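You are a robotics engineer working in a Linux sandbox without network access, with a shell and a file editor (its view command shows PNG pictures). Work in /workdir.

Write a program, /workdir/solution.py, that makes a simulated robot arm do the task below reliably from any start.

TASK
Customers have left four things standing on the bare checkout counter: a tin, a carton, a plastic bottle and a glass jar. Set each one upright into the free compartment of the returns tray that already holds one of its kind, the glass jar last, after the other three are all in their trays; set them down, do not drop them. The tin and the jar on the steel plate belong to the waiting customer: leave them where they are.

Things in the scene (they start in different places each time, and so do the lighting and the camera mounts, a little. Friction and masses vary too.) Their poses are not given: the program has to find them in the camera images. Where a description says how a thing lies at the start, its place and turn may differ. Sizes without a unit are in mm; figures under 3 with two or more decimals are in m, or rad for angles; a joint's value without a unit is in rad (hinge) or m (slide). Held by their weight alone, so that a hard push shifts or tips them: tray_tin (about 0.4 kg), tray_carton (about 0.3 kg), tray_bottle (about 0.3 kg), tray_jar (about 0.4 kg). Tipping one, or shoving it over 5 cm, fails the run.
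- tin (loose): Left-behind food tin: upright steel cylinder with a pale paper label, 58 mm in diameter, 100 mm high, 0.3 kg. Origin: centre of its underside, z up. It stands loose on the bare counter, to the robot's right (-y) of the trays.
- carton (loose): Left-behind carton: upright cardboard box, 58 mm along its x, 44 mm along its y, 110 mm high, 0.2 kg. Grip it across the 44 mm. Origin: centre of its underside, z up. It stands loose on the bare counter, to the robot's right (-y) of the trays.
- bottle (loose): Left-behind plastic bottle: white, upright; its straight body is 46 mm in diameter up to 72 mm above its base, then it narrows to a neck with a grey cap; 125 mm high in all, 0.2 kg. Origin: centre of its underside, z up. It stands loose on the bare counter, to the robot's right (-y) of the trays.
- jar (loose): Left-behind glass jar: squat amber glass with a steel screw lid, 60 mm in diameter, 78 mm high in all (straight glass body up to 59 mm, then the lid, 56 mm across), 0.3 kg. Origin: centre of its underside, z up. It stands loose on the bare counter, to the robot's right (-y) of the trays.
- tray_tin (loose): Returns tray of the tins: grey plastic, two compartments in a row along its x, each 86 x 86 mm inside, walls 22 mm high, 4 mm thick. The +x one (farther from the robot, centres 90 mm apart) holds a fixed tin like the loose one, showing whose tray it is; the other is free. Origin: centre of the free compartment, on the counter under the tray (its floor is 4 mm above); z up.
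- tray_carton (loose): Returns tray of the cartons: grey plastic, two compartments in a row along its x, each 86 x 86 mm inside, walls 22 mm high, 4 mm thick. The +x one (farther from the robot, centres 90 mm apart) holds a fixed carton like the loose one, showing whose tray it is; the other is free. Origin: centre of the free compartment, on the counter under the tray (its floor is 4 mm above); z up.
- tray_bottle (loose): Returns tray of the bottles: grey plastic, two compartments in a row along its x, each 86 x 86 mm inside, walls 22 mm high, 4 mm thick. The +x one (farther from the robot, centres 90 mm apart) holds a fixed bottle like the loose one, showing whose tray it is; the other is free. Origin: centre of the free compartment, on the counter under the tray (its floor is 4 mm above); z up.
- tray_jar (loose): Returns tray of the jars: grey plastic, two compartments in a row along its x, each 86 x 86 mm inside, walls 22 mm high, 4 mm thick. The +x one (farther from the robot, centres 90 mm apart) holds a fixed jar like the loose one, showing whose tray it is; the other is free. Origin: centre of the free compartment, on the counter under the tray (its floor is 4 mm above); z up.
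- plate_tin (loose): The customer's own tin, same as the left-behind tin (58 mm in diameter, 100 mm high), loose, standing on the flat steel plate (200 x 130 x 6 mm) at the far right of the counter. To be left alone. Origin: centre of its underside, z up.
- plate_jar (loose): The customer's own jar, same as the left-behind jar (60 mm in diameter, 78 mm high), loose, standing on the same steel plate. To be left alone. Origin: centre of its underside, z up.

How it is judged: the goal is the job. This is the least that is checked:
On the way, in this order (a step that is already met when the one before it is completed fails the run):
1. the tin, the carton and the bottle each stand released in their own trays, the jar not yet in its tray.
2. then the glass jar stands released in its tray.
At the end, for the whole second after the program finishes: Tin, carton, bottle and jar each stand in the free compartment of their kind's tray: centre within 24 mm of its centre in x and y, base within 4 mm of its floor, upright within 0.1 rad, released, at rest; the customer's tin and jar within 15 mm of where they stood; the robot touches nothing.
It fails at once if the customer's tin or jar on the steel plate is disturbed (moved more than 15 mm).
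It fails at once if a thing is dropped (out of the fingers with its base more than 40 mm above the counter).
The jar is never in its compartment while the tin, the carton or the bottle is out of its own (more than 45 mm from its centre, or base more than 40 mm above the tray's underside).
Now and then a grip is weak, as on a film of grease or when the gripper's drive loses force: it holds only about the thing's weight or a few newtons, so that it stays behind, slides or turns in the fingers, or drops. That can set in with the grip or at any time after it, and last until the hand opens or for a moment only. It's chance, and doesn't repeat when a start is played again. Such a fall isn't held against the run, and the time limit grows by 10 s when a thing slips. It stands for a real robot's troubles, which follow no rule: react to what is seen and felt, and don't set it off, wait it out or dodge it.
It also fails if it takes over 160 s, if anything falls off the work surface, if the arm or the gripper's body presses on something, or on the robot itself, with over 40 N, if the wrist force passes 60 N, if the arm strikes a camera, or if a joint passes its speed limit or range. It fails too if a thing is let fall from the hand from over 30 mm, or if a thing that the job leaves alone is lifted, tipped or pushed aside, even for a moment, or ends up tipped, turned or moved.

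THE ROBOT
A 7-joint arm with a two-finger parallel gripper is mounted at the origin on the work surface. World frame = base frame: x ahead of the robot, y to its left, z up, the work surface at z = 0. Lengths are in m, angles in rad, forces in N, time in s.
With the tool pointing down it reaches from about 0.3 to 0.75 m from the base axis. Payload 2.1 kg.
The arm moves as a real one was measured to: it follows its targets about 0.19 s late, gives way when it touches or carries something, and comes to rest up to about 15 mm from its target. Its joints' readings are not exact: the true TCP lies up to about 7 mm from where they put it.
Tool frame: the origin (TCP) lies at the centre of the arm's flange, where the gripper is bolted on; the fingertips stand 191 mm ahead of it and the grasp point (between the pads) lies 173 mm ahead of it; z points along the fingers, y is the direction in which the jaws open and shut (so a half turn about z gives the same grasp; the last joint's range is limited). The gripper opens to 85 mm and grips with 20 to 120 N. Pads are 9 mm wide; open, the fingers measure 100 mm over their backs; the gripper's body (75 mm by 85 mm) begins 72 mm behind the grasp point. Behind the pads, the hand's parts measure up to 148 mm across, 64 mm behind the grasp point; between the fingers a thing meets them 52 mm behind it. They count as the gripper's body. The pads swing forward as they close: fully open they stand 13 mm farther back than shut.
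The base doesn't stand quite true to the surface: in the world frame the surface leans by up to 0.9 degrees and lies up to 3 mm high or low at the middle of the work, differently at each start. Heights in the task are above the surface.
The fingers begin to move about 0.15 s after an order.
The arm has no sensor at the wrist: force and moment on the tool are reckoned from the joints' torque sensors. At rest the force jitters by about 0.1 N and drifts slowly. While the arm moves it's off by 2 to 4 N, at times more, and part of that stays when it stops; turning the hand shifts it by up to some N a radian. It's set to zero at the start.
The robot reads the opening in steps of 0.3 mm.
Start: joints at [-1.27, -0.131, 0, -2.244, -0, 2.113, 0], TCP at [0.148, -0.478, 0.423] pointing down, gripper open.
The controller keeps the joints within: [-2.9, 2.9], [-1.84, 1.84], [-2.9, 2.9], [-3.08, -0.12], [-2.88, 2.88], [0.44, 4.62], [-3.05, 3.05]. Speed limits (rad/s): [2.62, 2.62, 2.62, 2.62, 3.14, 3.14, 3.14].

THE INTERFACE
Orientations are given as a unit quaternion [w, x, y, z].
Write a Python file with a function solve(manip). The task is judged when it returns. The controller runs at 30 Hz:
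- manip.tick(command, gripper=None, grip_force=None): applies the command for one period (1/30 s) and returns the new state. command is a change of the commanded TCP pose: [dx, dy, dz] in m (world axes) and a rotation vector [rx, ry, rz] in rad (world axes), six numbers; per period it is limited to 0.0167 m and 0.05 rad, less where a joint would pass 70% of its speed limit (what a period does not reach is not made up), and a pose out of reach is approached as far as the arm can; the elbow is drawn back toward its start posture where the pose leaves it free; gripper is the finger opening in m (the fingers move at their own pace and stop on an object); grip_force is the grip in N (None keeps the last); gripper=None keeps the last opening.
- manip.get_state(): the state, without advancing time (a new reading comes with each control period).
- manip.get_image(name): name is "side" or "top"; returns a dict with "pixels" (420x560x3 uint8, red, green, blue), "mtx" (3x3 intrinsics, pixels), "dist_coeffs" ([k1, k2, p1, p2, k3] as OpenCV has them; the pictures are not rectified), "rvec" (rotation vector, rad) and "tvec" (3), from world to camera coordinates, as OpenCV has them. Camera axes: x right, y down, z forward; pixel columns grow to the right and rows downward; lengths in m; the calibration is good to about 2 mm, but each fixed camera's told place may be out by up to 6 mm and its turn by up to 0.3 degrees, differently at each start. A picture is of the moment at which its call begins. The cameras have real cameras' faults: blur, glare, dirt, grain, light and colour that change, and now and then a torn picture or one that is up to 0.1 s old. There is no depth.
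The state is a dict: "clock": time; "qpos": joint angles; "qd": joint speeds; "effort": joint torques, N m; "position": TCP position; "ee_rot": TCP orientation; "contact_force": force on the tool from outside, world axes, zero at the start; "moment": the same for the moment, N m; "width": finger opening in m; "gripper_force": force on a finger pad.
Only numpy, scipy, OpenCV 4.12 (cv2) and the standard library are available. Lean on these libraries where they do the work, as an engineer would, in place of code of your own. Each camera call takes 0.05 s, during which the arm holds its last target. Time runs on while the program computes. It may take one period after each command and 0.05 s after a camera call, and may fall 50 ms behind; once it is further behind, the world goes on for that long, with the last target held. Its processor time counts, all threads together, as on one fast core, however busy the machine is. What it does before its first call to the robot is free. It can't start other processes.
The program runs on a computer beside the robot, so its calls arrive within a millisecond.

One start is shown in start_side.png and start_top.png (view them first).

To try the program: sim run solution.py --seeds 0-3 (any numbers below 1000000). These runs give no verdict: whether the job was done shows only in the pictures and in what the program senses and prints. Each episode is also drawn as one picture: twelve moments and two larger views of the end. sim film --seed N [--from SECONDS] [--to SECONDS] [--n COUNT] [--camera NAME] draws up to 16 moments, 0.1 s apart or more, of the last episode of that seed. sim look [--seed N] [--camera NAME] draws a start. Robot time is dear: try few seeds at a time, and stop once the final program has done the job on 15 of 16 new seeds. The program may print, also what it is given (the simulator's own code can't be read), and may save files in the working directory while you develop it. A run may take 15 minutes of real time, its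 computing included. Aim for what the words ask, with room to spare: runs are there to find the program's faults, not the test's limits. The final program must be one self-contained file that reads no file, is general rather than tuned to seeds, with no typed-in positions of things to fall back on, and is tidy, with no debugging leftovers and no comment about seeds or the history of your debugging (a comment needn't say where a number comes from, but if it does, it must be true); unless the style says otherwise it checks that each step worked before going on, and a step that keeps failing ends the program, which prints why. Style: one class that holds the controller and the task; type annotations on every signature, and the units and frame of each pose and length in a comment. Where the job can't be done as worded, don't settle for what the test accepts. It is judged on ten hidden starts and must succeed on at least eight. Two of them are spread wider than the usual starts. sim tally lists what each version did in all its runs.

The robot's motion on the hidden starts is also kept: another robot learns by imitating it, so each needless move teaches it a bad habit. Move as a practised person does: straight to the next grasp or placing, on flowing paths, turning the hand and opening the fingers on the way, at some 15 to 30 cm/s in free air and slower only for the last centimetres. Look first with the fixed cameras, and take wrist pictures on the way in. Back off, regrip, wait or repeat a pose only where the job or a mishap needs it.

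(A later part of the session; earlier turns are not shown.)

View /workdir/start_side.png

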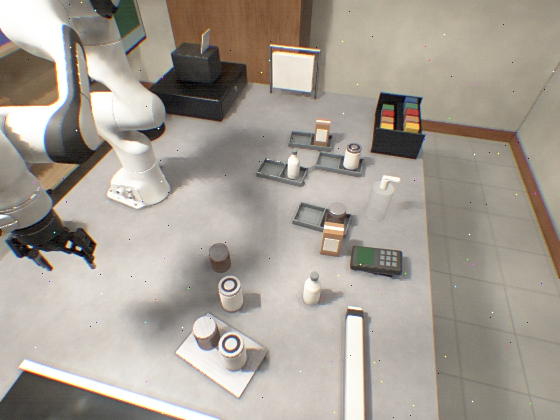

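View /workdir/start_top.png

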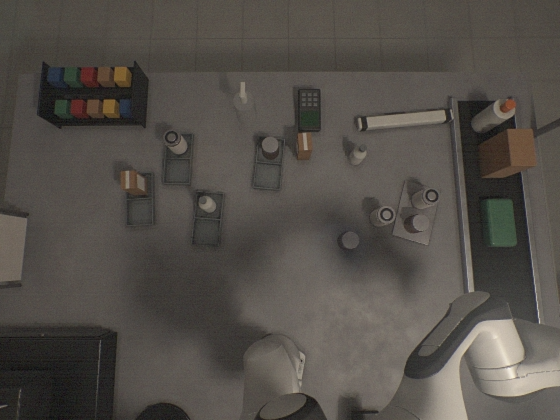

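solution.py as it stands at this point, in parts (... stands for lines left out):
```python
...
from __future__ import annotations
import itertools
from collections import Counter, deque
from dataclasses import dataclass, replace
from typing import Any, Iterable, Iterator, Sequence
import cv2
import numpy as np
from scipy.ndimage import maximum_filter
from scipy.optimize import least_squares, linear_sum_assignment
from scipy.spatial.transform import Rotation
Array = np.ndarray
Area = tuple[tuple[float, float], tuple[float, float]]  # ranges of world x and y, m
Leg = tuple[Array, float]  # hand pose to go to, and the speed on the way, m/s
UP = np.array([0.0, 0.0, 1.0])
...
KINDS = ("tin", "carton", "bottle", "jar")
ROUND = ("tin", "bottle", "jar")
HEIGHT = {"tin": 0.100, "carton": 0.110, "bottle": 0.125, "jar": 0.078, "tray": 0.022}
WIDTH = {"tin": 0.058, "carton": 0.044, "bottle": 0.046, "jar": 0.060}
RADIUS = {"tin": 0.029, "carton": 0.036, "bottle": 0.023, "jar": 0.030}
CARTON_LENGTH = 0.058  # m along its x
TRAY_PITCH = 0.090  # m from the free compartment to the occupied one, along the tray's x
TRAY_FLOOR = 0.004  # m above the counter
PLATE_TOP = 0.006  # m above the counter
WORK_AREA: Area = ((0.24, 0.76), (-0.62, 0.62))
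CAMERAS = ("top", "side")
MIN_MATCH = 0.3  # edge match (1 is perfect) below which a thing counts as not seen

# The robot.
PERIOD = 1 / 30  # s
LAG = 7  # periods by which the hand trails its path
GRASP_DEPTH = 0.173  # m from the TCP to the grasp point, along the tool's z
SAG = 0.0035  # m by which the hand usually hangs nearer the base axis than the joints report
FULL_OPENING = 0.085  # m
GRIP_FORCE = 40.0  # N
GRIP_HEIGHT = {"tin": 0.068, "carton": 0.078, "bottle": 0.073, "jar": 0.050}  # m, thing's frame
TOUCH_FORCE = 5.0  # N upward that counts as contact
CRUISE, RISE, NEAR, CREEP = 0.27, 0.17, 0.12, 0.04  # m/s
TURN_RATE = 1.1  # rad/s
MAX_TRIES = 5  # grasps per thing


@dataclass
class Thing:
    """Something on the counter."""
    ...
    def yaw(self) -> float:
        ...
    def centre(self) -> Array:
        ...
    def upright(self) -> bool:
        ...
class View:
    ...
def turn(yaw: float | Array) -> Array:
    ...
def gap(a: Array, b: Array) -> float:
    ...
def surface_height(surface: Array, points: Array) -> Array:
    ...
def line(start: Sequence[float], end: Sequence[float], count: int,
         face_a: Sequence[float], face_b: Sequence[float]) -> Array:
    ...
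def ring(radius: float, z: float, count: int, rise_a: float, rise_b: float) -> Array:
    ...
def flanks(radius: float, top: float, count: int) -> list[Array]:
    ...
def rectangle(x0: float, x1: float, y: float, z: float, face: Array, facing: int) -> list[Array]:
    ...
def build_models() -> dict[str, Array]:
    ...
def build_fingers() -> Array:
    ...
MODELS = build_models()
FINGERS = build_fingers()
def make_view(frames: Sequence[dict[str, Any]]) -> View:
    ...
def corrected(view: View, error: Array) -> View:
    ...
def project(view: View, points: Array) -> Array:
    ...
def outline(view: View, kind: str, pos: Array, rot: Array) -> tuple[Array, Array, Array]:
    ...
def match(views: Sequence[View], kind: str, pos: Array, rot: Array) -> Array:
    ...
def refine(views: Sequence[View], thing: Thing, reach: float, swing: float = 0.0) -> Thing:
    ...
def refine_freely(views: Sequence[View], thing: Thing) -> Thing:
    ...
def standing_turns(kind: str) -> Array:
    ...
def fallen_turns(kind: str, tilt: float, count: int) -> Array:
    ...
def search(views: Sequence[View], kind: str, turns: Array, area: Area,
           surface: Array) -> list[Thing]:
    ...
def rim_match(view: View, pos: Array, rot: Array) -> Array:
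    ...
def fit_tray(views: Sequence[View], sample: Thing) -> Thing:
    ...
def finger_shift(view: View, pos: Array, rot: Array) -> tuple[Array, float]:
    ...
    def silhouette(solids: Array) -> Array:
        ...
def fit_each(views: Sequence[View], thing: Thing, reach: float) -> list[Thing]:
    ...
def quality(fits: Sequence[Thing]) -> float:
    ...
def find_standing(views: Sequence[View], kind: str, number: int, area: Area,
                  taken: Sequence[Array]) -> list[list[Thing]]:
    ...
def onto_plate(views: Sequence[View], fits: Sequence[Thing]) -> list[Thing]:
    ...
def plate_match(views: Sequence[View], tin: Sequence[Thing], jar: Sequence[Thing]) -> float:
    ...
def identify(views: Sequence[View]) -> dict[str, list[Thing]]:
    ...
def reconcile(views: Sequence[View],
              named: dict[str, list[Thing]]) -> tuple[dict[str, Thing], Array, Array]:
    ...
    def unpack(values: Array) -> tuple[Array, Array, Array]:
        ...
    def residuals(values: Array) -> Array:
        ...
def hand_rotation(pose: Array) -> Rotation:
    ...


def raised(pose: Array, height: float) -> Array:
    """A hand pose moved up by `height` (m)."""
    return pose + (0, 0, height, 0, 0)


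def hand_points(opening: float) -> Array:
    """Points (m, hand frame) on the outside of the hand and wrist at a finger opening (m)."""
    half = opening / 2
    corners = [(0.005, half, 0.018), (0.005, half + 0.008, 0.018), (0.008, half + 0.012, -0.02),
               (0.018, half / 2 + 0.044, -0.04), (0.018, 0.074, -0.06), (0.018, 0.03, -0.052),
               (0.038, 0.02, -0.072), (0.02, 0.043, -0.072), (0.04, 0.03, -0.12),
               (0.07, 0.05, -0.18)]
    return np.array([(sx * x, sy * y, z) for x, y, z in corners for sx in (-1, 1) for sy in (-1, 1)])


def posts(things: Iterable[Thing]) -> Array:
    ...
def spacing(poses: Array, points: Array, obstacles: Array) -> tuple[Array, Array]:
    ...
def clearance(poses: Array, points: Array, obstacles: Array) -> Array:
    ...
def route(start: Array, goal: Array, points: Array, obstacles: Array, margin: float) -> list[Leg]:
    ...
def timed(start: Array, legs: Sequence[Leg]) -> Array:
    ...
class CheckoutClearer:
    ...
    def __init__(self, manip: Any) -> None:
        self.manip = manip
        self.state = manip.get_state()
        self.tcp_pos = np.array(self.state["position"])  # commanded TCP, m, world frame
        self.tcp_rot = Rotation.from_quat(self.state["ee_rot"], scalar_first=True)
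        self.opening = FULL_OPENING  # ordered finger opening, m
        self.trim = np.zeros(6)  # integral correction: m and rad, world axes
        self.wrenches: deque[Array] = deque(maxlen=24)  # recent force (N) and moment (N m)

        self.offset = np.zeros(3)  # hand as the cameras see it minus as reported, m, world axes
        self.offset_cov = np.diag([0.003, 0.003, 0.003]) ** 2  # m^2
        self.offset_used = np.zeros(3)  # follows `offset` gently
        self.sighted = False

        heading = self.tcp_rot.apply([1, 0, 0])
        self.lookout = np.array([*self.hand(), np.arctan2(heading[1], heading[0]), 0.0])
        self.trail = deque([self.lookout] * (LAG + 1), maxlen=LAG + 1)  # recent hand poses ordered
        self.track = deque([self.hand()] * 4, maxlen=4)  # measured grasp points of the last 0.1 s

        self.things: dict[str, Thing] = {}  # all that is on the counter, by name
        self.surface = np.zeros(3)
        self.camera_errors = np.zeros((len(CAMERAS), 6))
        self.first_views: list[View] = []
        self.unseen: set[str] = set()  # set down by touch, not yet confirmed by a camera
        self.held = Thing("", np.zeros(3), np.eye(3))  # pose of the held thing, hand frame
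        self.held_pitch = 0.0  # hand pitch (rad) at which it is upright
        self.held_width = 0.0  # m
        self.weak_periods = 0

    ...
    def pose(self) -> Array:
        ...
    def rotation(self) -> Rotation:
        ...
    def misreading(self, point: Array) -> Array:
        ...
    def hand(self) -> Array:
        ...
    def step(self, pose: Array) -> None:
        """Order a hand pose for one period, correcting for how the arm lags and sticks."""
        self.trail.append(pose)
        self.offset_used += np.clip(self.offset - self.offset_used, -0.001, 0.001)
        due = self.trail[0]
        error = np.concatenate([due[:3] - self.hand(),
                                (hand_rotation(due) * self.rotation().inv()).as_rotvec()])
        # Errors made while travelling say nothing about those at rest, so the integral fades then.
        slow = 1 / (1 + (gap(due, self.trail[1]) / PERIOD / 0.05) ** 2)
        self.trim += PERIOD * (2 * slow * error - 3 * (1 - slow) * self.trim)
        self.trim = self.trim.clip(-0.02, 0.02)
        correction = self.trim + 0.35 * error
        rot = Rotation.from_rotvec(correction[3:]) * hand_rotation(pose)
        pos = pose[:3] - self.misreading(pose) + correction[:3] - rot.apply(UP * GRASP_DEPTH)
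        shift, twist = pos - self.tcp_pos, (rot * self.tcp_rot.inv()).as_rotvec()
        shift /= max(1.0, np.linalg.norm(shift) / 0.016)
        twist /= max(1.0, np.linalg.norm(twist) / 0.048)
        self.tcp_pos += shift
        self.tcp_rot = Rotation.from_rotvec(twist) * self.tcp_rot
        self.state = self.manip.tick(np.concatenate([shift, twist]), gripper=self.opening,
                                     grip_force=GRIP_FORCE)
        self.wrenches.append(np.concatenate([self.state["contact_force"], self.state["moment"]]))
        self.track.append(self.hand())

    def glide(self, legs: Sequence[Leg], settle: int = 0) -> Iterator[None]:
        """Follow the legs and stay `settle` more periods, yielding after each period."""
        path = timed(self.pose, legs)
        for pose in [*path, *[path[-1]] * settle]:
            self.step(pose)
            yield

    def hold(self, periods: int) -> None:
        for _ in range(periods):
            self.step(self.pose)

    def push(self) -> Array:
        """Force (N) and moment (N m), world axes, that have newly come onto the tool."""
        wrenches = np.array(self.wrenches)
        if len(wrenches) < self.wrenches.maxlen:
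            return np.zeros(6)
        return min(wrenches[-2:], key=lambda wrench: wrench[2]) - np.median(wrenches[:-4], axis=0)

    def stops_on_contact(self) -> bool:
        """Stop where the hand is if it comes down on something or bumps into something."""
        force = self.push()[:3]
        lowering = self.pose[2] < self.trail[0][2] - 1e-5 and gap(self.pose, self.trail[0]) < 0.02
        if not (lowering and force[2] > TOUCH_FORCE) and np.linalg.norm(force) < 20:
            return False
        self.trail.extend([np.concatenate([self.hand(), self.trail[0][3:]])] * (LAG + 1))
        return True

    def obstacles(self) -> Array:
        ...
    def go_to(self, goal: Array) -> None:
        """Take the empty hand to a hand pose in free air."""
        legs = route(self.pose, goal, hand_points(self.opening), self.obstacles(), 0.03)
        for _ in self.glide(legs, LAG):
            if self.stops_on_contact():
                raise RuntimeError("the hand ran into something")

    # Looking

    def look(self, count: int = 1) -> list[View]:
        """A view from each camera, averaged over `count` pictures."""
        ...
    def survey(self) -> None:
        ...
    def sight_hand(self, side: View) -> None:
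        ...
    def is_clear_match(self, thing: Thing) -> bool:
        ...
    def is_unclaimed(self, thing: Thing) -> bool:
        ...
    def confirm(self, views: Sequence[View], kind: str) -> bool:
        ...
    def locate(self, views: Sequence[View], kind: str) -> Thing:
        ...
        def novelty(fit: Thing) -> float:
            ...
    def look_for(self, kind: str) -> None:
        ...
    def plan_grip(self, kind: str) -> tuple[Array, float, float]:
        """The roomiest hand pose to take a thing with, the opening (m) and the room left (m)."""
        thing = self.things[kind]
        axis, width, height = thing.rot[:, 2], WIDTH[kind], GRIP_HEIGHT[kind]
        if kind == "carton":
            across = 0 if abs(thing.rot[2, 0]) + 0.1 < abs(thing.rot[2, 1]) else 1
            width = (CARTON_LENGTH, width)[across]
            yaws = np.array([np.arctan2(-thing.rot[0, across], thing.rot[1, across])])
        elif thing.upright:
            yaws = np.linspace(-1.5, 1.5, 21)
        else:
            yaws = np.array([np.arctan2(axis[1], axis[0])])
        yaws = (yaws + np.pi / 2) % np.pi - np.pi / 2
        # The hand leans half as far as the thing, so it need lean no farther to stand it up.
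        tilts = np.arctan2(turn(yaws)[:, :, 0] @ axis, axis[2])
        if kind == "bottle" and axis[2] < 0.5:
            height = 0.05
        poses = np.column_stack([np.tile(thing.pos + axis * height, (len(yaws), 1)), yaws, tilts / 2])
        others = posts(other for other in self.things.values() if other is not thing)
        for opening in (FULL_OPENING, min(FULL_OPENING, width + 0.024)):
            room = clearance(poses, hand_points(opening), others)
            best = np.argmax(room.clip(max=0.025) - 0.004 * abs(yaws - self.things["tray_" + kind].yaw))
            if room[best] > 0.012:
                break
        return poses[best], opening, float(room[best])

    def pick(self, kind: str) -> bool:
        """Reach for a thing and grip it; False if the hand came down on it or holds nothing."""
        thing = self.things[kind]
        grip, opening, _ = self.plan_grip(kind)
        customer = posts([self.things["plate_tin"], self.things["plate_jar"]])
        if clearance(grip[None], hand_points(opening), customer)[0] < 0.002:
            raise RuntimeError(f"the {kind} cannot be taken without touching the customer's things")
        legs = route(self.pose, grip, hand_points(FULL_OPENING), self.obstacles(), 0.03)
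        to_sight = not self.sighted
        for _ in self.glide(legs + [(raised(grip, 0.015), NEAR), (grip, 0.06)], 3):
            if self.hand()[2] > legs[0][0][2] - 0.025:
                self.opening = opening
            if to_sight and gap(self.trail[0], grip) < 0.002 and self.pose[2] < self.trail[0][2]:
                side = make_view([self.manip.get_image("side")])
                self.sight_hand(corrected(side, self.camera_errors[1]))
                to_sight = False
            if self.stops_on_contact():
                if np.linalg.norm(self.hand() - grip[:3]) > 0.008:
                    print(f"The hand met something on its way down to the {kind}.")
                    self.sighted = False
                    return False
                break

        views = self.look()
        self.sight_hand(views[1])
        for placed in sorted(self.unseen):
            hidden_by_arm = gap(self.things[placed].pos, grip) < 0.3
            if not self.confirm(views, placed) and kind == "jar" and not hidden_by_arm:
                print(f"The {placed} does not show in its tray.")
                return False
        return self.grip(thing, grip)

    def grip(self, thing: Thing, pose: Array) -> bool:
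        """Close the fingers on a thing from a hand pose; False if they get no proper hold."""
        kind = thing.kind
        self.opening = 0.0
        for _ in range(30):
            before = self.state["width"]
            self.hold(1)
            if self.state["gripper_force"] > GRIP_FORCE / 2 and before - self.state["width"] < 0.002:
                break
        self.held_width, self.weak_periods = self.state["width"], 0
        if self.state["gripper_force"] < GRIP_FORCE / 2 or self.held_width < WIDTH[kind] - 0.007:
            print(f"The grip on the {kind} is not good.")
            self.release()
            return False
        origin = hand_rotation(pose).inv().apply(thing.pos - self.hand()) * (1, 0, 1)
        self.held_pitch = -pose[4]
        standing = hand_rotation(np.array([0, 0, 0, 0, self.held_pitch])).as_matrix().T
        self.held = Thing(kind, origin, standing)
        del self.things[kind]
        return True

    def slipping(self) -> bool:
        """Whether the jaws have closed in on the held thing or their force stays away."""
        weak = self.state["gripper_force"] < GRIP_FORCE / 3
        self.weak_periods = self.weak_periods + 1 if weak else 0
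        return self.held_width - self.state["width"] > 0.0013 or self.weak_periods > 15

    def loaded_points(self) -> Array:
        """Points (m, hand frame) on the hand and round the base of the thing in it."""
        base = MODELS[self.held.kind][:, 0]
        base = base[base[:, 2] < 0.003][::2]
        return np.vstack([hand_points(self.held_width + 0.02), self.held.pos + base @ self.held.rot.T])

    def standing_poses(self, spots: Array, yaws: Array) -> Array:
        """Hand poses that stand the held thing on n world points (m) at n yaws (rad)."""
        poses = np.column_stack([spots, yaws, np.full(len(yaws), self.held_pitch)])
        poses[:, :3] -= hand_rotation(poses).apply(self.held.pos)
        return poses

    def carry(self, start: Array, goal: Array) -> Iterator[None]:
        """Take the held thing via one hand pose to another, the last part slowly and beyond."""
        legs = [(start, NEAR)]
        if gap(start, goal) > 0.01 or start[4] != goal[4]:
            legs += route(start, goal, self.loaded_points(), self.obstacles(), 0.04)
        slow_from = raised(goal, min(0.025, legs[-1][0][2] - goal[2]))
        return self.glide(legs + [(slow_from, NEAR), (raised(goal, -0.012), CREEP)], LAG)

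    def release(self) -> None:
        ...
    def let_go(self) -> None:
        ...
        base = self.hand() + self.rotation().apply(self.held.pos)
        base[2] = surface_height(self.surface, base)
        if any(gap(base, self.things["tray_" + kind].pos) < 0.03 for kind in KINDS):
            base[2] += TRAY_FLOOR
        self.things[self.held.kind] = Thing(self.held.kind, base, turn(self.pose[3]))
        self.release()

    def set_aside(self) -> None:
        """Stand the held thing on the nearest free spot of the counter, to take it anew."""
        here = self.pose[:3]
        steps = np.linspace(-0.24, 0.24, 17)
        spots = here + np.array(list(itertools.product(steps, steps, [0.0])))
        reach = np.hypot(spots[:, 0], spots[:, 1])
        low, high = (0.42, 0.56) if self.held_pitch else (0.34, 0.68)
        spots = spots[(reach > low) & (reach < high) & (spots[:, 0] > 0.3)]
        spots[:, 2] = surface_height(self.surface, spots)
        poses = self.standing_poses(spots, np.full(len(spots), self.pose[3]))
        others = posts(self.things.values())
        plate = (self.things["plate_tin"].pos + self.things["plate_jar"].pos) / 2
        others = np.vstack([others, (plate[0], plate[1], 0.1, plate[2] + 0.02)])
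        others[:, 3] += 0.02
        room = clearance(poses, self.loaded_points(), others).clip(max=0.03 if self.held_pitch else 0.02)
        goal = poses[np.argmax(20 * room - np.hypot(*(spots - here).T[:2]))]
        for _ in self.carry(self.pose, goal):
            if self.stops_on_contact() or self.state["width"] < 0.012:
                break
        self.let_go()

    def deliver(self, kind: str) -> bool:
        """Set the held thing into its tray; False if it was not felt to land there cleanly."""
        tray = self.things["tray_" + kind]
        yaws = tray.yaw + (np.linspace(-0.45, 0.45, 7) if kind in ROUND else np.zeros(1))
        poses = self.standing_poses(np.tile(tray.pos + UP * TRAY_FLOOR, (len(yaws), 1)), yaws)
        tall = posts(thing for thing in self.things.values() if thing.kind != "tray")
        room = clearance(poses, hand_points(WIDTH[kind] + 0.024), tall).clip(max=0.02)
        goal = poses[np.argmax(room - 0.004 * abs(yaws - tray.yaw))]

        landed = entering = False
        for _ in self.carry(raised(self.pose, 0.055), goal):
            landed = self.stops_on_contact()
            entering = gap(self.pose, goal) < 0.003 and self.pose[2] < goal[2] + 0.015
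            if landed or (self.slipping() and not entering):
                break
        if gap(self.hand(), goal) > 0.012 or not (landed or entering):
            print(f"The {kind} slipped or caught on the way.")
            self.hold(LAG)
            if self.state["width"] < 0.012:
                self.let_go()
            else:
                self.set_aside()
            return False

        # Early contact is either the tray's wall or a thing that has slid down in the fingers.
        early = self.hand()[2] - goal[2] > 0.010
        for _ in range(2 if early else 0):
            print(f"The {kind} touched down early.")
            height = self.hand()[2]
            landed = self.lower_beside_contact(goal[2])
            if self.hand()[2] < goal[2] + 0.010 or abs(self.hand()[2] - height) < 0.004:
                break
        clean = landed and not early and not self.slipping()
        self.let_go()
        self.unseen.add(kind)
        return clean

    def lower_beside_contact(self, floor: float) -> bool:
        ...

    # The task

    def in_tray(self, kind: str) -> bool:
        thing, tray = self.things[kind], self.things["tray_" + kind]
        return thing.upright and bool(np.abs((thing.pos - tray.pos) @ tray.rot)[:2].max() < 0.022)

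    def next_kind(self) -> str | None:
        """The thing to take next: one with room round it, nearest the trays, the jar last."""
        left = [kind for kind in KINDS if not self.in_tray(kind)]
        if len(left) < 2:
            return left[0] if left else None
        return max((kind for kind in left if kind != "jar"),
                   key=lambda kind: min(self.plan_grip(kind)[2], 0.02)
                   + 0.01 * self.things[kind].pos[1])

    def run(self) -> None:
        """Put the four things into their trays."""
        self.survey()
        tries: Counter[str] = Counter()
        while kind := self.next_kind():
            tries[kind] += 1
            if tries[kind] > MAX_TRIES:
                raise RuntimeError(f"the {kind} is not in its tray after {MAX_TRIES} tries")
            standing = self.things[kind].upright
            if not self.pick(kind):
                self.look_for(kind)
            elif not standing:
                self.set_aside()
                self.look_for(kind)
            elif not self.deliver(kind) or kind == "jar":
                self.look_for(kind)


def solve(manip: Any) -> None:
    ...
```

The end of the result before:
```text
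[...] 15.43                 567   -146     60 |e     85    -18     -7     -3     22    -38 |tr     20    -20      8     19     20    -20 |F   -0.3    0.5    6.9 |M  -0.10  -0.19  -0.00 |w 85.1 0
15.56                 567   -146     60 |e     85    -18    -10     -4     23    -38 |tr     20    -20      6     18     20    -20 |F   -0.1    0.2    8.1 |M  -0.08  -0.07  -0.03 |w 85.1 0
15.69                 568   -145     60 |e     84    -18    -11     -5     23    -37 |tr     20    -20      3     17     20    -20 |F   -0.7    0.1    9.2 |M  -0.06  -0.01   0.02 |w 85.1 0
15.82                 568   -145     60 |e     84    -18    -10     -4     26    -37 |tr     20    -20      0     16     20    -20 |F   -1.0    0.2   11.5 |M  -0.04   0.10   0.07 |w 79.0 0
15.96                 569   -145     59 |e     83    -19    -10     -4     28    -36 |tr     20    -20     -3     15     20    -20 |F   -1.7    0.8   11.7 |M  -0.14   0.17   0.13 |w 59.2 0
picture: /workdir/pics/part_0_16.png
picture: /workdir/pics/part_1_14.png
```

```bash
cd /workdir; cat > ed.py <<'E'
s=open('solution.py').read()
def rep(a,b):
    global s
    assert s.count(a)==1,(s.count(a),a); s=s.replace(a,b)
def between(a,b,new):
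    global s
    assert s.count(a)==1,a
    i=s.index(a); j=s.index(b,i); s=s[:i]+new+s[j:]
def save(): open('solution.py','w').write(s)
E
python3 - <<'E'
from ed import *
rep("def hand_points(",'''def within_reach(poses: Array) -> Array:
    """Whether the wrist is neither stretched out nor near the base, at and above n hand poses."""
    axis = hand_rotation(poses).apply(UP)
    fine = np.ones(len(poses), bool)
    for lift in (0.0, 0.1):
        from_shoulder = poses[:, :3] + UP * (lift - SHOULDER_HEIGHT) - axis * WRIST_DEPTH
        across = np.cross(axis, np.cross(from_shoulder, axis))
        wrist = from_shoulder - WRIST_OFFSET * across / np.linalg.norm(across, axis=1)[:, None]
        fine &= (np.linalg.norm(wrist, axis=1) < 0.66) & (np.hypot(*wrist.T[:2]) > 0.25)
    return fine


def hand_points(''')
rep("SAG = 0.0035","""SHOULDER_HEIGHT = 0.333  # m
WRIST_DEPTH, WRIST_OFFSET = 0.280, 0.088  # m from the grasp point, along and across the tool's z
SAG = 0.0035""")
rep("""        self.trim += PERIOD * (2 * slow * error - 3 * (1 - slow) * self.trim)
        self.trim = self.trim.clip(-0.02, 0.02)
""","""        trim = self.trim + PERIOD * (2 * slow * error - 3 * (1 - slow) * self.trim)
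        self.trim = trim.clip(-TRIM_LIMIT, TRIM_LIMIT)
        # An error beyond the arm's usual ones means that an order was cut short: give it again.
        missed = trim - self.trim
        self.tcp_pos -= missed[:3]
        self.tcp_rot = Rotation.from_rotvec(-missed[3:]) * self.tcp_rot
""")
rep("TURN_RATE =","TRIM_LIMIT = np.array([0.015] * 3 + [0.03] * 3)  # m and rad\nTURN_RATE =")
rep("""        for pose in [*path, *[path[-1]] * settle]:
            self.step(pose)
            yield
""","""        for pose in [*path, *[path[-1]] * settle]:
            self.step(pose)
            if np.linalg.norm(self.hand() - self.trail[0][:3]) > 0.035:
                self.catch_up()
            yield

    def catch_up(self) -> None:
        \"\"\"Wait for an arm that has fallen behind its path.\"\"\"
        for _ in range(75):
            self.hold(1)
            if np.linalg.norm(self.push()[:3]) > BUMP_FORCE:
                break
            if np.linalg.norm(self.hand() - self.pose[:3]) < 0.004:
                return
        raise RuntimeError("the arm cannot follow its path")
""")
rep("np.linalg.norm(force) < 20:","np.linalg.norm(force) < BUMP_FORCE:")
rep("CRUISE, RISE","BUMP_FORCE = 20.0  # N in any direction that counts as a collision\nCRUISE, RISE")
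between("        # The hand leans half","        others = posts(other",'''        # The hand leans half as far as the thing, so it need lean no farther to stand it up.
        pitches = np.arctan2(turn(yaws)[:, :, 0] @ axis, axis[2]) / 2
        if kind == "bottle" and axis[2] < 0.5:
            height = 0.05
        poses = np.column_stack([np.tile(thing.pos + axis * height, (len(yaws), 1)), yaws, pitches])
        if axis[2] < 0.5 and not within_reach(poses)[0]:
            poses[0] = (*(thing.pos + axis * 0.4 * HEIGHT[kind]), yaws[0], 0.0)
''')
rep("""            if self.stops_on_contact():
                if np.linalg.norm(self.hand() - grip[:3]) > 0.008:
                    print(f"The hand met something on its way down to the {kind}.")
                    self.sighted = False
                    return False
                break
""","""            if self.stops_on_contact():
                break
        if np.linalg.norm(self.hand() - grip[:3]) > 0.01:
            print(f"The hand did not get down to the {kind}.")
            self.sighted = False
            return False
""")
between("        origin = hand_rotation(pose)","        del self.things[kind]",'''        to_hand = hand_rotation(pose).as_matrix().T
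        origin = to_hand @ (thing.pos - self.hand()) * (1, 0, 1)  # the jaws have centred it
        self.held = Thing(kind, origin, to_hand @ thing.rot)
        self.held_pitch = 0.0 if thing.upright else -pose[4]
''')
rep("hand pitch (rad) at which it is upright","hand pitch (rad) at which it is to be set down")
between("    def loaded_points","    def carry(",'''    def held_points(self) -> Array:
        """Points (m, hand frame) on the held thing."""
        return self.held.pos + MODELS[self.held.kind][::2, 0] @ self.held.rot.T

    def loaded_points(self) -> Array:
        """Points (m, hand frame) on the hand and on the thing in it."""
        return np.vstack([hand_points(self.held_width + 0.02), self.held_points()])

    def resting_poses(self, spots: Array, yaws: Array) -> Array:
        """Hand poses that rest the held thing on n world points (m), at n yaws (rad)."""
        poses = np.column_stack([spots, yaws, np.full(len(yaws), self.held_pitch)])
        rot = hand_rotation(poses)
        poses[:, :2] -= rot.apply(self.held.centre)[:, :2]
        poses[:, 2] -= rot[0].apply(self.held_points())[:, 2].min()
        return poses

''')
between("    def set_aside","    def deliver",'''    def set_aside(self, fallen: bool) -> None:
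        """Rest the held thing on the nearest free spot of the counter, to take it anew.

        A `fallen` thing is put where the hand can lean either way, upright if the grip allows.
        """
        steps = np.linspace(-0.21, 0.21, 15)
        yaws = [self.pose[3], -1.5, -0.75, 0.75, 1.5] if fallen else [self.pose[3]]
        trials = np.array(list(itertools.product(self.pose[0] + steps, self.pose[1] + steps, yaws)))
        spots = np.column_stack([trials[:, :2], surface_height(self.surface, trials)])
        poses = self.resting_poses(spots, trials[:, 2])
        leans = [np.column_stack([poses[:, :4], np.full(len(poses), pitch)])
                 for pitch in ((-np.pi / 4, np.pi / 4) if fallen else (0.0,))]
        usable = np.all([within_reach(lean) for lean in leans], axis=0)
        usable &= (poses[:, 0] > 0.3) & (poses[:, 0] < 0.66) & (abs(poses[:, 1]) < 0.5)
        if not usable.any():
            raise RuntimeError(f"there is no place to set the {self.held.kind} down")
        poses = poses[usable]
        plate = (self.things["plate_tin"].pos + self.things["plate_jar"].pos) / 2
        others = np.vstack([posts(self.things.values()), (plate[0], plate[1], 0.1, plate[2])])
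        others[:, 3] += 0.03
        room = clearance(poses, self.loaded_points(), others).clip(max=0.05 if fallen else 0.02)
        effort = np.hypot(*(poses - self.pose).T[:2]) + 0.05 * abs(poses[:, 3] - self.pose[3])
        for _ in self.carry(self.pose, poses[np.argmax(20 * room - effort)]):
            if self.stops_on_contact() or self.state["width"] < 0.012:
                break
        self.let_go()

''')
rep("self.standing_poses(np.tile","self.resting_poses(np.tile")
rep("""            else:
                self.set_aside()""","""            else:
                self.set_aside(fallen=False)""")
rep("""standing:
                self.set_aside()""","""standing:
                self.set_aside(fallen=True)""")
rep("start[4] != goal[4]","np.any(abs(start - goal)[3:] > 0.02)")
save()
E
cat > inj1.py <<'E'

class Dev1(Dev):
    # lay things on their sides first, then let the program do the job
    def survey(s):
        super().survey()
        for k,spot,y in CASE:
            th=s.things[k]; h={'bottle':.05}.get(k,GRIP_HEIGHT[k])
            g=np.r_[th.pos+UP*h,(th.yaw+np.pi/2)%np.pi-np.pi/2 if k=='carton' else 1.2,-np.pi/4]
            assert within_reach(g[None])[0]
            for _ in s.glide(route(s.pose,g,hand_points(.085),s.obstacles(),.03)+[(g,.06)],5):
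                if gap(s.pose,g)<.1: s.opening=.085
            assert s.grip(th,g)
            spot=np.array([*spot,WIDTH[k]/2+(.007 if k=='carton' else 0)]); spot[2]+=surface_height(s.surface,spot)
            goal=np.r_[spot,y,np.pi/4]; assert within_reach(goal[None])[0]
            for _ in s.glide([(raised(s.pose,.15),RISE),(raised(goal,.19),CRUISE),(raised(goal,.02),NEAR),(raised(goal,-.012),CREEP)],7):
                if s.stops_on_contact(): break
            s.release(); print('laid',k,s.hand().round(3),'axis',(turn(y)@[1,0,0]).round(2))
            for _ in s.glide([(raised(s.pose,.15),RISE)]): pass
            s.things[k]=th
        s.look_for(CASE[0][0])
Dev=Dev1
E
(cat solution.py hooks.py; echo "CASE=[('tin',(.36,.2),.5),('bottle',(.39,0),-1.3)]"; cat inj1.py) > dev.py; sim run dev.py --seeds 14; (cat solution.py hooks.py; echo "CASE=[('carton',(.37,.2),1.2),('jar',(.4,-.15),-.3)]"; cat inj1.py) > dev.py; sim run dev.py --seeds 16
```

```text
seed 14: ran (101.73 s, 5.15 s of it while the program computed)
  peaks (forces smoothed over 0.04 s; joint_speed as a share of its limit): {'wrist_N': 15.83, 'joint_speed': 0.69}
  printed:
    laid tin [0.362 0.197 0.05 ] axis [0.88 0.48 0.  ]
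    laid bottle [0.388 0.004 0.042] axis [ 0.27 -0.96  0.  ]
          confirm tin False [ -53.7 -416.4] 0.82
          confirm carton True [ 100.5 -479.5] 0.85
          confirm bottle False [ 211.8 -105.8] 0.49
          confirm jar True [-248.5 -676.7] 0.85
          locate tin [0.346 0.177 0.027] [0.92 0.39 0.  ] 0.6
          locate bottle [ 0.372 -0.003  0.022] [-0.02 -1.    0.  ] 0.62
    carton t32.9 ok1 room 41 op 85 yaw -0.23 pitch 0.00 err [ 1.3 -0.7  0.5] off [-3.7 -1.7 -0.4] w 43.1
        letgo t37.0 [ 2.7  1.  -2.5] F 8.9 w 43.1
          confirm carton True [4.9 1.8] 0.89
    bottle t40.7 ok1 room 9 op 70 yaw 1.55 pitch -0.79 err [0.3 3.1 2.9] off [-3.7 -1.7 -0.4] w 43.9
        letgo t44.1 [-128.    36.1  -10.4] F 11.1 w 43.9
          confirm bottle True [-128.5   37.9] 0.67
    bottle t50.1 ok1 room 73 op 85 yaw -0.15 pitch 0.00 err [ 1.3  0.2 -0.7] off [-4.  -2.3 -0.4] w 43.9
        letgo t52.7 [1.9 0.8 1. ] F 8.1 w 43.9
    The hand did not get down to the tin.
    tin t55.1 ok0 room -22 op 82 yaw 0.40 pitch 0.79 err [-3.9  3.6 64.1] off [-4.  -2.3 -0.4] w 82.0
          confirm bottle True [5.4 3.5] 0.77
          confirm tin False [-234.4   60.5] 0.6
          confirm carton True [5.3 2.3] 0.9
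          confirm bottle True [5.4 3.5] 0.76
          confirm jar True [-248.5 -676.7] 0.85
          locate tin [0.346 0.177 0.027] [0.92 0.39 0.  ] 0.61
    The hand did not get down to the tin.
    tin t64.9 ok0 room -21 op 82 yaw 0.40 pitch 0.79 err [-2.8  3.5 65.1] off [-4.  -2.3 -0.4] w 82.0
          confirm tin False [-234.4   60.5] 0.61
          confirm carton True [5.3 1.8] 0.9
          confirm bottle True [5.4 3.5] 0.76
          confirm jar True [-248.5 -676.7] 0.85
          locate tin [0.346 0.177 0.027] [0.92 0.39 0.  ] 0.6
    The hand did not get down to the tin.
    tin t74.7 ok0 room -21 op 82 yaw 0.40 pitch 0.79 err [-2.8  3.5 65.1] off [-4.  -2.3 -0.4] w 82.0
          confirm tin False [-234.4   60.5] 0.6
          confirm carton True [5.3 1.8] 0.9
          confirm bottle True [5.4 3.5] 0.75
          confirm jar True [-248.5 -676.7] 0.85
          locate tin [0.346 0.177 0.027] [0.92 0.39 0.  ] 0.6
    The hand did not get down to the tin.
    tin t84.5 ok0 room -21 op 82 yaw 0.40 pitch 0.79 err [-2.8  3.5 65.1] off [-4.  -2.3 -0.4] w 82.0
          confirm tin False [-234.4   60.5] 0.6
          confirm carton True [5.3 1.8] 0.9
          confirm bottle True [5.4 3.5] 0.75
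          confirm jar True [-248.5 -676.7] 0.85
          locate tin [0.346 0.177 0.027] [0.92 0.39 0.  ] 0.6
    The hand did not get down to the tin.
    tin t94.3 ok0 room -21 op 82 yaw 0.40 pitch 0.79 err [-2.8  3.5 65.1] off [-4.  -2.3 -0.4] w 82.0
          confirm tin False [-234.4   60.5] 0.6
          confirm carton True [5.3 1.8] 0.9
          confirm bottle True [5.4 3.5] 0.75
          confirm jar True [-248.5 -676.7] 0.85
          locate tin [0.346 0.177 0.027] [0.92 0.39 0.  ] 0.61
    STOPPED the tin is not in its tray after 5 tries
    logs2/20113024.pkl
seed 14 drawn, picture: /workdir/pics/film_47_14.png
1 run
seed 16: ran (12.32 s, 0.32 s of it while the program computed)
  peaks (forces smoothed over 0.04 s; joint_speed as a share of its limit): {'wrist_N': 4.27, 'joint_speed': 0.7}
  printed:
    STOPPED the arm cannot follow its path
    logs2/20165536.pkl
seed 16 drawn, picture: /workdir/pics/film_48_16.png
1 run
```

```bash
cd /workdir; python3 - <<'E'
import pickle,numpy as np
np.set_printoptions(suppress=True,precision=2,linewidth=200)
d=pickle.load(open('logs2/20165536.pkl','rb'))
for tag,s,pose,p,err,tr in d['log'][::10]: print(round(s['clock'],1),pose,(err*1000).round(),s['qpos'])
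E
sim film --seed 14 --from 34 --to 56 --n 12
```

View /workdir/pics/film_47_14.png

```text
0.7 [ 0.15 -0.47  0.25 -1.27 -0.  ] [ 0.  0. -0.  2.  0.  0.] [-1.27 -0.13  0.   -2.24  0.    2.11  0.  ]
1.0 [ 0.18 -0.44  0.24 -1.19 -0.05] [-4. -1.  1. -1. -2. -8.] [-1.27 -0.13  0.01 -2.25  0.    2.12  0.  ]
1.3 [ 0.25 -0.39  0.23 -1.03 -0.16] [-16.   2.   5.  -2.  -8. -30.] [-1.18 -0.22  0.08 -2.4   0.01  2.26  0.  ]
1.6 [ 0.31 -0.33  0.22 -0.87 -0.26] [-15.  -4.   2.   5.  -5. -34.] [-1.06 -0.34  0.16 -2.58  0.06  2.43  0.  ]
2.0 [ 0.38 -0.27  0.21 -0.71 -0.37] [-14.  -5.   3.   9.  -2. -34.] [-0.92 -0.38  0.23 -2.7   0.1   2.62  0.02]
2.3 [ 0.45 -0.21  0.19 -0.56 -0.47] [-10.  -7.  -2.  18.   6. -31.] [-0.79 -0.36  0.3  -2.76  0.11  2.82  0.05]
2.6 [ 0.51 -0.15  0.18 -0.4  -0.58] [ -6.  -9.  -2.  16.  12. -25.] [-0.74 -0.25  0.42 -2.77  0.06  3.05  0.12]
3.0 [ 0.58 -0.09  0.17 -0.24 -0.68] [  9.  -2.   2.   8. -22.   6.] [-1.09 -0.14  0.85 -2.71 -0.18  3.21  0.32]
3.3 [ 0.61 -0.06  0.16 -0.16 -0.73] [ 50.  44.  -6. -11. -87. 119.] [-1.66 -0.11  1.44 -2.67 -0.22  3.28  0.35]
3.6 [ 0.61 -0.06  0.16 -0.16 -0.73] [ 41.  34.  -8. -18. -68.  90.] [-2.15 -0.11  1.95 -2.63 -0.26  3.34  0.37]
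4.0 [ 0.61 -0.06  0.16 -0.16 -0.73] [ 17.  14. -13. -16. -33.  48.] [-2.35 -0.15  2.17 -2.57 -0.37  3.37  0.47]
4.3 [ 0.61 -0.06  0.16 -0.16 -0.73] [  7.   6.  -5.  -2. -20.  29.] [-2.4  -0.21  2.21 -2.54 -0.45  3.42  0.56]
4.7 [ 0.61 -0.06  0.16 -0.16 -0.73] [  2.   2.  -4.   1. -10.  17.] [-2.41 -0.24  2.21 -2.52 -0.52  3.44  0.63]
5.0 [ 0.64 -0.03  0.15 -0.09 -0.78] [ -6.  -7.  -8.  -4.  17. -12.] [-2.44 -0.29  2.24 -2.48 -0.6   3.5   0.69]
5.3 [ 0.64 -0.03  0.13 -0.08 -0.79] [  5.   6.  -6.  -5. -14.  22.] [-2.47 -0.4   2.26 -2.42 -0.66  3.57  0.8 ]
5.7 [ 0.64 -0.03  0.11 -0.08 -0.79] [  4.   4.  -3. -10.  -9.  11.] [-2.47 -0.51  2.26 -2.4  -0.67  3.66  0.85]
6.0 [ 0.64 -0.03  0.09 -0.08 -0.79] [  2.   1.   1.  -4. -11.  -0.] [-2.46 -0.62  2.24 -2.37 -0.67  3.73  0.9 ]
6.3 [ 0.64 -0.03  0.08 -0.08 -0.79] [ 0.  1.  0. -1. -7. -0.] [-2.44 -0.71  2.23 -2.35 -0.64  3.79  0.94]
6.7 [ 0.64 -0.03  0.08 -0.08 -0.79] [-2.  1.  0.  3. -2.  1.] [-2.42 -0.76  2.21 -2.34 -0.64  3.82  0.98]
7.0 [ 0.64 -0.03  0.08 -0.08 -0.79] [-4. -3. -4. -5. 10. -2.] [-2.4  -0.77  2.19 -2.34 -0.64  3.83  1.  ]
7.3 [ 0.64 -0.03  0.1  -0.08 -0.79] [-3. -2. -4. -2. 11.  1.] [-2.39 -0.77  2.18 -2.34 -0.64  3.84  1.01]
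7.7 [ 0.64 -0.03  0.15 -0.08 -0.79] [-2.  5. 10. 15. -2. -6.] [-2.36 -0.73  2.11 -2.34 -0.75  3.8   1.06]
8.0 [ 0.64 -0.03  0.21 -0.08 -0.78] [-5. -0. -2. 14. -1.  2.] [-2.31 -0.47  2.05 -2.33 -0.95  3.6   1.11]
8.3 [ 0.61 -0.    0.23  0.07 -0.6 ] [ -1.  -0.  20. -19.  -8.  26.] [-2.59 -0.21  2.35 -2.34 -1.09  3.38  1.1 ]
8.7 [ 0.58  0.02  0.23  0.21 -0.43] [-55.  25.   5. -27. 246. 210.] [-2.82 -0.13  2.72 -2.41 -0.46  3.31  0.48]
9.0 [ 0.58  0.02  0.23  0.21 -0.43] [-51.  25.  15.  -8. 222. 203.] [-2.83 -0.07  2.85 -2.44  0.08  3.16 -0.07]
9.3 [ 0.58  0.02  0.23  0.21 -0.43] [ -4.   1.  12. -16. 115. 106.] [-2.68  0.06  2.72 -2.51  0.07  3.   -0.13]
9.7 [ 0.58  0.02  0.23  0.21 -0.43] [ 12.  -1.  10. -12.  63.  54.] [-2.51  0.12  2.53 -2.52 -0.01  2.91 -0.14]
10.0 [ 0.58  0.02  0.23  0.21 -0.43] [12. -2.  9. -1. 34. 13.] [-2.32  0.14  2.34 -2.5  -0.07  2.85 -0.14]
10.3 [ 0.58  0.02  0.23  0.21 -0.43] [ 8. -1.  5.  1. 20.  5.] [-2.15  0.17  2.16 -2.46 -0.15  2.81 -0.09]
10.7 [ 0.58  0.02  0.23  0.21 -0.43] [ 6. -1.  3. -0. 10.  2.] [-2.02  0.2   2.02 -2.44 -0.23  2.78 -0.03]
11.0 [ 0.58  0.02  0.23  0.21 -0.43] [ 4. -1.  2. -2.  5.  1.] [-1.93  0.23  1.93 -2.43 -0.3   2.76  0.02]
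picture: /workdir/pics/part_2_14.png
```

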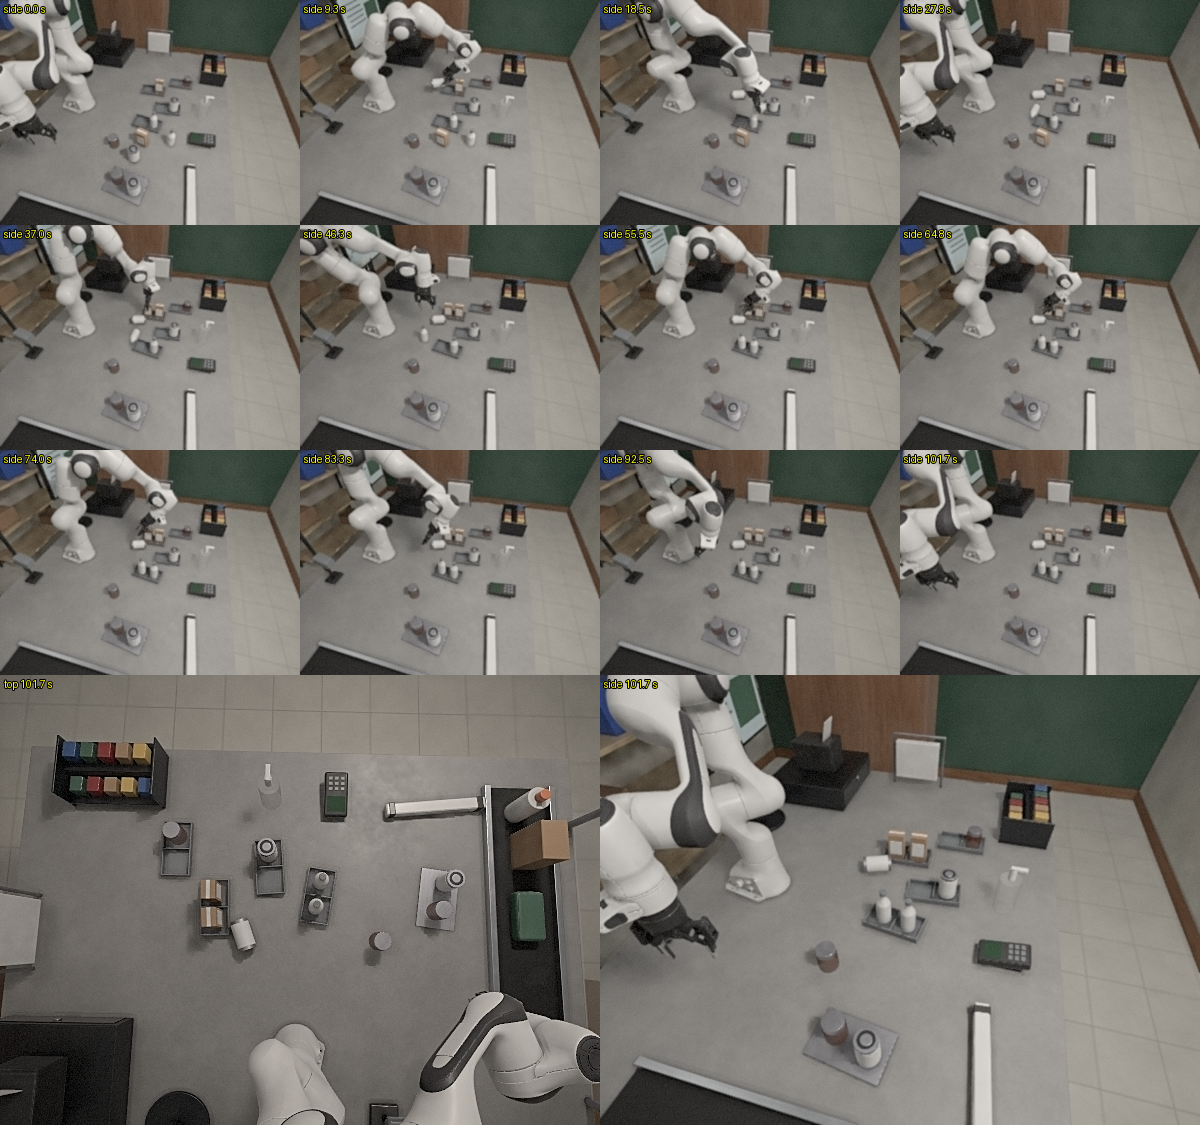

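```bash
cd /workdir; python3 - <<'E'
from ed import *
rep('''    """Whether the wrist is neither stretched out nor near the base, at and above n hand poses."""
    axis = hand_rotation(poses).apply(UP)
    fine = np.ones(len(poses), bool)
''','''    """Whether the arm can comfortably take n hand poses and lift from them."""
    axis = hand_rotation(poses).apply(UP)
    outward = (axis[:, :2] * poses[:, :2]).sum(axis=1) / np.hypot(*poses.T[:2])
    fine = outward < 0.25  # pointing away from the base straightens the wrist, a singularity
''')
between("        poses = np.column_stack([np.tile(thing.pos + axis","    def pick(",'''        poses = np.column_stack([np.tile(thing.pos + axis * height, (len(yaws), 1)), yaws, pitches])
        others = posts(other for other in self.things.values() if other is not thing)
        narrow = min(FULL_OPENING, width + 0.024)
        if axis[2] < 0.5 and not (within_reach(poses)[0]
                                  and clearance(poses, hand_points(narrow), others)[0] > 0.005):
            poses[0] = (*(thing.pos + axis * 0.45 * HEIGHT[kind]), yaws[0], 0.0)  # to move it first
        turning = abs(yaws - self.things["tray_" + kind].yaw)
        for opening in (FULL_OPENING, narrow):
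            room = clearance(poses, hand_points(opening), others)
            best = np.argmax(room.clip(max=0.025) - 0.004 * turning)
            if room[best] > 0.012:
                break
        return poses[best], opening, float(room[best])

''')
rep("grip, opening, _ = self.plan_grip(kind)","grip, opening, room = self.plan_grip(kind)")
rep("""        if clearance(grip[None], hand_points(opening), customer)[0] < 0.002:
            raise RuntimeError(f"the {kind} cannot be taken without touching the customer's things")""","""        if room < -0.015 or clearance(grip[None], hand_points(opening), customer)[0] < 0.002:
            raise RuntimeError(f"there is no room for the hand round the {kind}")""")
rep("[self.pose[3], -1.5, -0.75, 0.75, 1.5] if","np.linspace(-1.6, 1.6, 13) if")
between("    def next_kind","    def run(",'''    def next_kind(self) -> str | None:
        """What to take next: one with room round it, fallen or near the trays; the jar last."""
        def merit(kind: str) -> float:
            thing = self.things[kind]
            room = min(self.plan_grip(kind)[2], 0.02)
            return room + 0.01 * (thing.pos[1] + (not thing.upright))

        left = [kind for kind in KINDS if not self.in_tray(kind)]
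        return max([kind for kind in left if kind != "jar"] or left, key=merit, default=None)

''')
save()
E
sed -i 's/else 1.2,-np.pi\/4\]/else YAW(th),-np.pi\/4]/; s/^class Dev1/YAW=lambda t:np.arctan2(t.pos[1],t.pos[0])+np.pi\/2\nclass Dev1/' inj1.py
python3 - <<'E'
s=open('/workdir/inj1.py').read()
s=s.replace("            assert within_reach(g[None])[0]\n","""            sg=1 if within_reach(g[None])[0] else -1; g[4]*=sg; assert within_reach(g[None])[0]
""").replace("goal=np.r_[spot,y,np.pi/4]; assert within_reach(goal[None])[0]","goal=np.r_[spot,y,np.pi/4*sg]; print(within_reach(goal[None])[0])")
open('/workdir/inj1.py','w').write(s)
E
(cat solution.py hooks.py; echo "CASE=[('tin',(.36,.2),.5),('jar',(.36,0),1.5)]"; cat inj1.py) > dev.py; sim run dev.py --seeds 14; (cat solution.py hooks.py; echo "CASE=[('carton',(.42,-.2),1.15)]"; cat inj1.py) > dev.py; sim run dev.py --seeds 5
```

```text
seed 14: ran (115.92 s, 7.63 s of it while the program computed)
  peaks (forces smoothed over 0.04 s; joint_speed as a share of its limit): {'wrist_N': 20.48, 'joint_speed': 0.69}
  printed:
    True
    laid tin [0.362 0.197 0.05 ] axis [0.88 0.48 0.  ]
    True
    laid jar [ 0.362 -0.001  0.025] axis [0.07 1.   0.  ]
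          confirm tin False [ -53.7 -416.4] 0.82
          confirm carton True [ 100.5 -479.5] 0.84
          confirm bottle True [ 203.3 -106.7] 0.59
          confirm jar False [-248.5 -677.2] 0.85
          locate tin [ 0.357 -0.002  0.028] [-0.02 -1.    0.  ] 0.64
          locate jar [0.349 0.179 0.028] [-0.94 -0.33  0.  ] 0.51
    bottle t32.2 ok1 room 71 op 85 yaw -0.15 pitch 0.00 err [ 1.5 -1.2  1.9] off [-2.6 -1.4 -1. ] w 43.6
        letgo t35.7 [ 1.4  3.2 -3.9] F 5.9 w 43.6
          confirm bottle True [0.5 7.2] 0.7
    carton t38.8 ok1 room 40 op 85 yaw -0.23 pitch 0.00 err [1.7 0.3 2.5] off [-3.3 -2.2 -0.5] w 43.1
    The carton slipped or caught on the way.
        letgo t40.8 [  91.5 -460.9   32.2] F 9.2 w 41.7
          confirm carton True [  90.6 -457.8] 0.84
    carton t44.7 ok1 room 27 op 85 yaw -0.19 pitch 0.00 err [ 1.1 -0.5  2.1] off [-3.7 -2.5 -0.4] w 43.1
        letgo t49.0 [ 0.8  1.6 -2.1] F 10.5 w 43.1
          confirm carton True [2.5 4.3] 0.89
    tin t52.6 ok1 room 5 op 82 yaw 1.55 pitch 0.00 err [2.2 0.7 0.6] off [-3.7 -2.5 -0.4] w 57.8
        letgo t55.5 [-194.4 -222.2   25.5] F 5.4 w 57.8
          confirm tin False [-194.4 -222.2] 0.0
          confirm carton True [2.5 4.3] 0.91
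          confirm bottle True [3.1 5.4] 0.72
          confirm jar False [-202.1 -220.3] 0.51
          locate tin [ 0.331 -0.173  0.028] [0.25 0.97 0.  ] 0.62
          locate jar [0.349 0.179 0.028] [-0.94 -0.33  0.  ] 0.5
    tin t66.2 ok1 room 30 op 85 yaw 1.32 pitch 0.79 err [ 2.1  0.8 -1. ] off [-3.7 -2.5 -0.4] w 54.2
        letgo t69.5 [-195.2 -251.3    0.1] F 5.4 w 54.2
          confirm tin False [-195.2 -251.3] 0.0
          confirm carton True [2.5 4.3] 0.91
          confirm bottle True [3.1 5.4] 0.73
          confirm jar False [-202.1 -220.3] 0.5
          locate tin [0.316 0.274 0.027] [0.99 0.12 0.  ] 0.46
          locate jar [ 0.341 -0.152  0.039] [0. 0. 1.] 0.82
    The grip on the tin is not good.
    tin t81.7 ok0 room 12 op 82 yaw 0.12 pitch 0.00 err [ 0.5  0.4 -0.4] off [-3.7 -2.5 -0.4] w 10.8
          confirm tin False [-267.7  171. ] 0.46
          confirm carton True [2.5 4.3] 0.91
          confirm bottle True [3.1 5.4] 0.72
          confirm jar True [-247.  -564.7] 0.84
          locate tin [0.346 0.177 0.027] [0.92 0.39 0.  ] 0.62
    tin t92.7 ok1 room 20 op 85 yaw 0.40 pitch 0.00 err [2.  1.2 1.4] off [-3.9 -1.5  1.9] w 55.9
        letgo t96.1 [-188.3  -29.4   25.2] F 8.6 w 55.9
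          confirm tin False [-188.3  -29.4] 0.0
          confirm carton True [2.5 4.3] 0.91
          confirm bottle True [3.1 5.4] 0.73
          confirm jar True [-247.  -564.7] 0.84
          locate tin [0.345 0.116 0.028] [-0.02  1.    0.  ] 0.67
    tin t106.5 ok1 room 67 op 85 yaw -1.55 pitch 0.00 err [-0.   3.8 -2.4] off [-4.2 -2.   1.5] w 55.9
        letgo t108.4 [-189.8  -39.    24.7] F 5.6 w 55.9
          confirm tin False [-189.8  -39. ] 0.0
          confirm carton True [2.5 4.3] 0.91
          confirm bottle True [3.1 5.4] 0.73
          confirm jar True [-247.  -564.7] 0.84
          locate tin [0.349 0.108 0.028] [0. 1. 0.] 0.69
    STOPPED the tin is not in its tray after 5 tries
    logs2/20870309.pkl
seed 14 drawn, picture: /workdir/pics/film_49_14.png
1 run
seed 5: stopped at 0.30 s: the program stopped with an error, or used up its computing time (0.3 s)
  peaks (forces smoothed over 0.04 s; joint_speed as a share of its limit): {'wrist_N': 0.06, 'joint_speed': 0.0}
  printed:
    Traceback (most recent call last):
      File "/workdir/dev.py", line 1107, in solve
        try: s.run(); print('DONE')
             ~~~~~^^
      File "/workdir/dev.py", line 1057, in run
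        self.survey()
        ~~~~~~~~~~~^^
      File "/workdir/dev.py", line 1122, in survey
        sg=1 if within_reach(g[None])[0] else -1; g[4]*=sg; assert within_reach(g[None])[0]
                                                                   ~~~~~~~~~~~~~~~~~~~~~^^^
    AssertionError
    logs2/20899937.pkl
1 run
```

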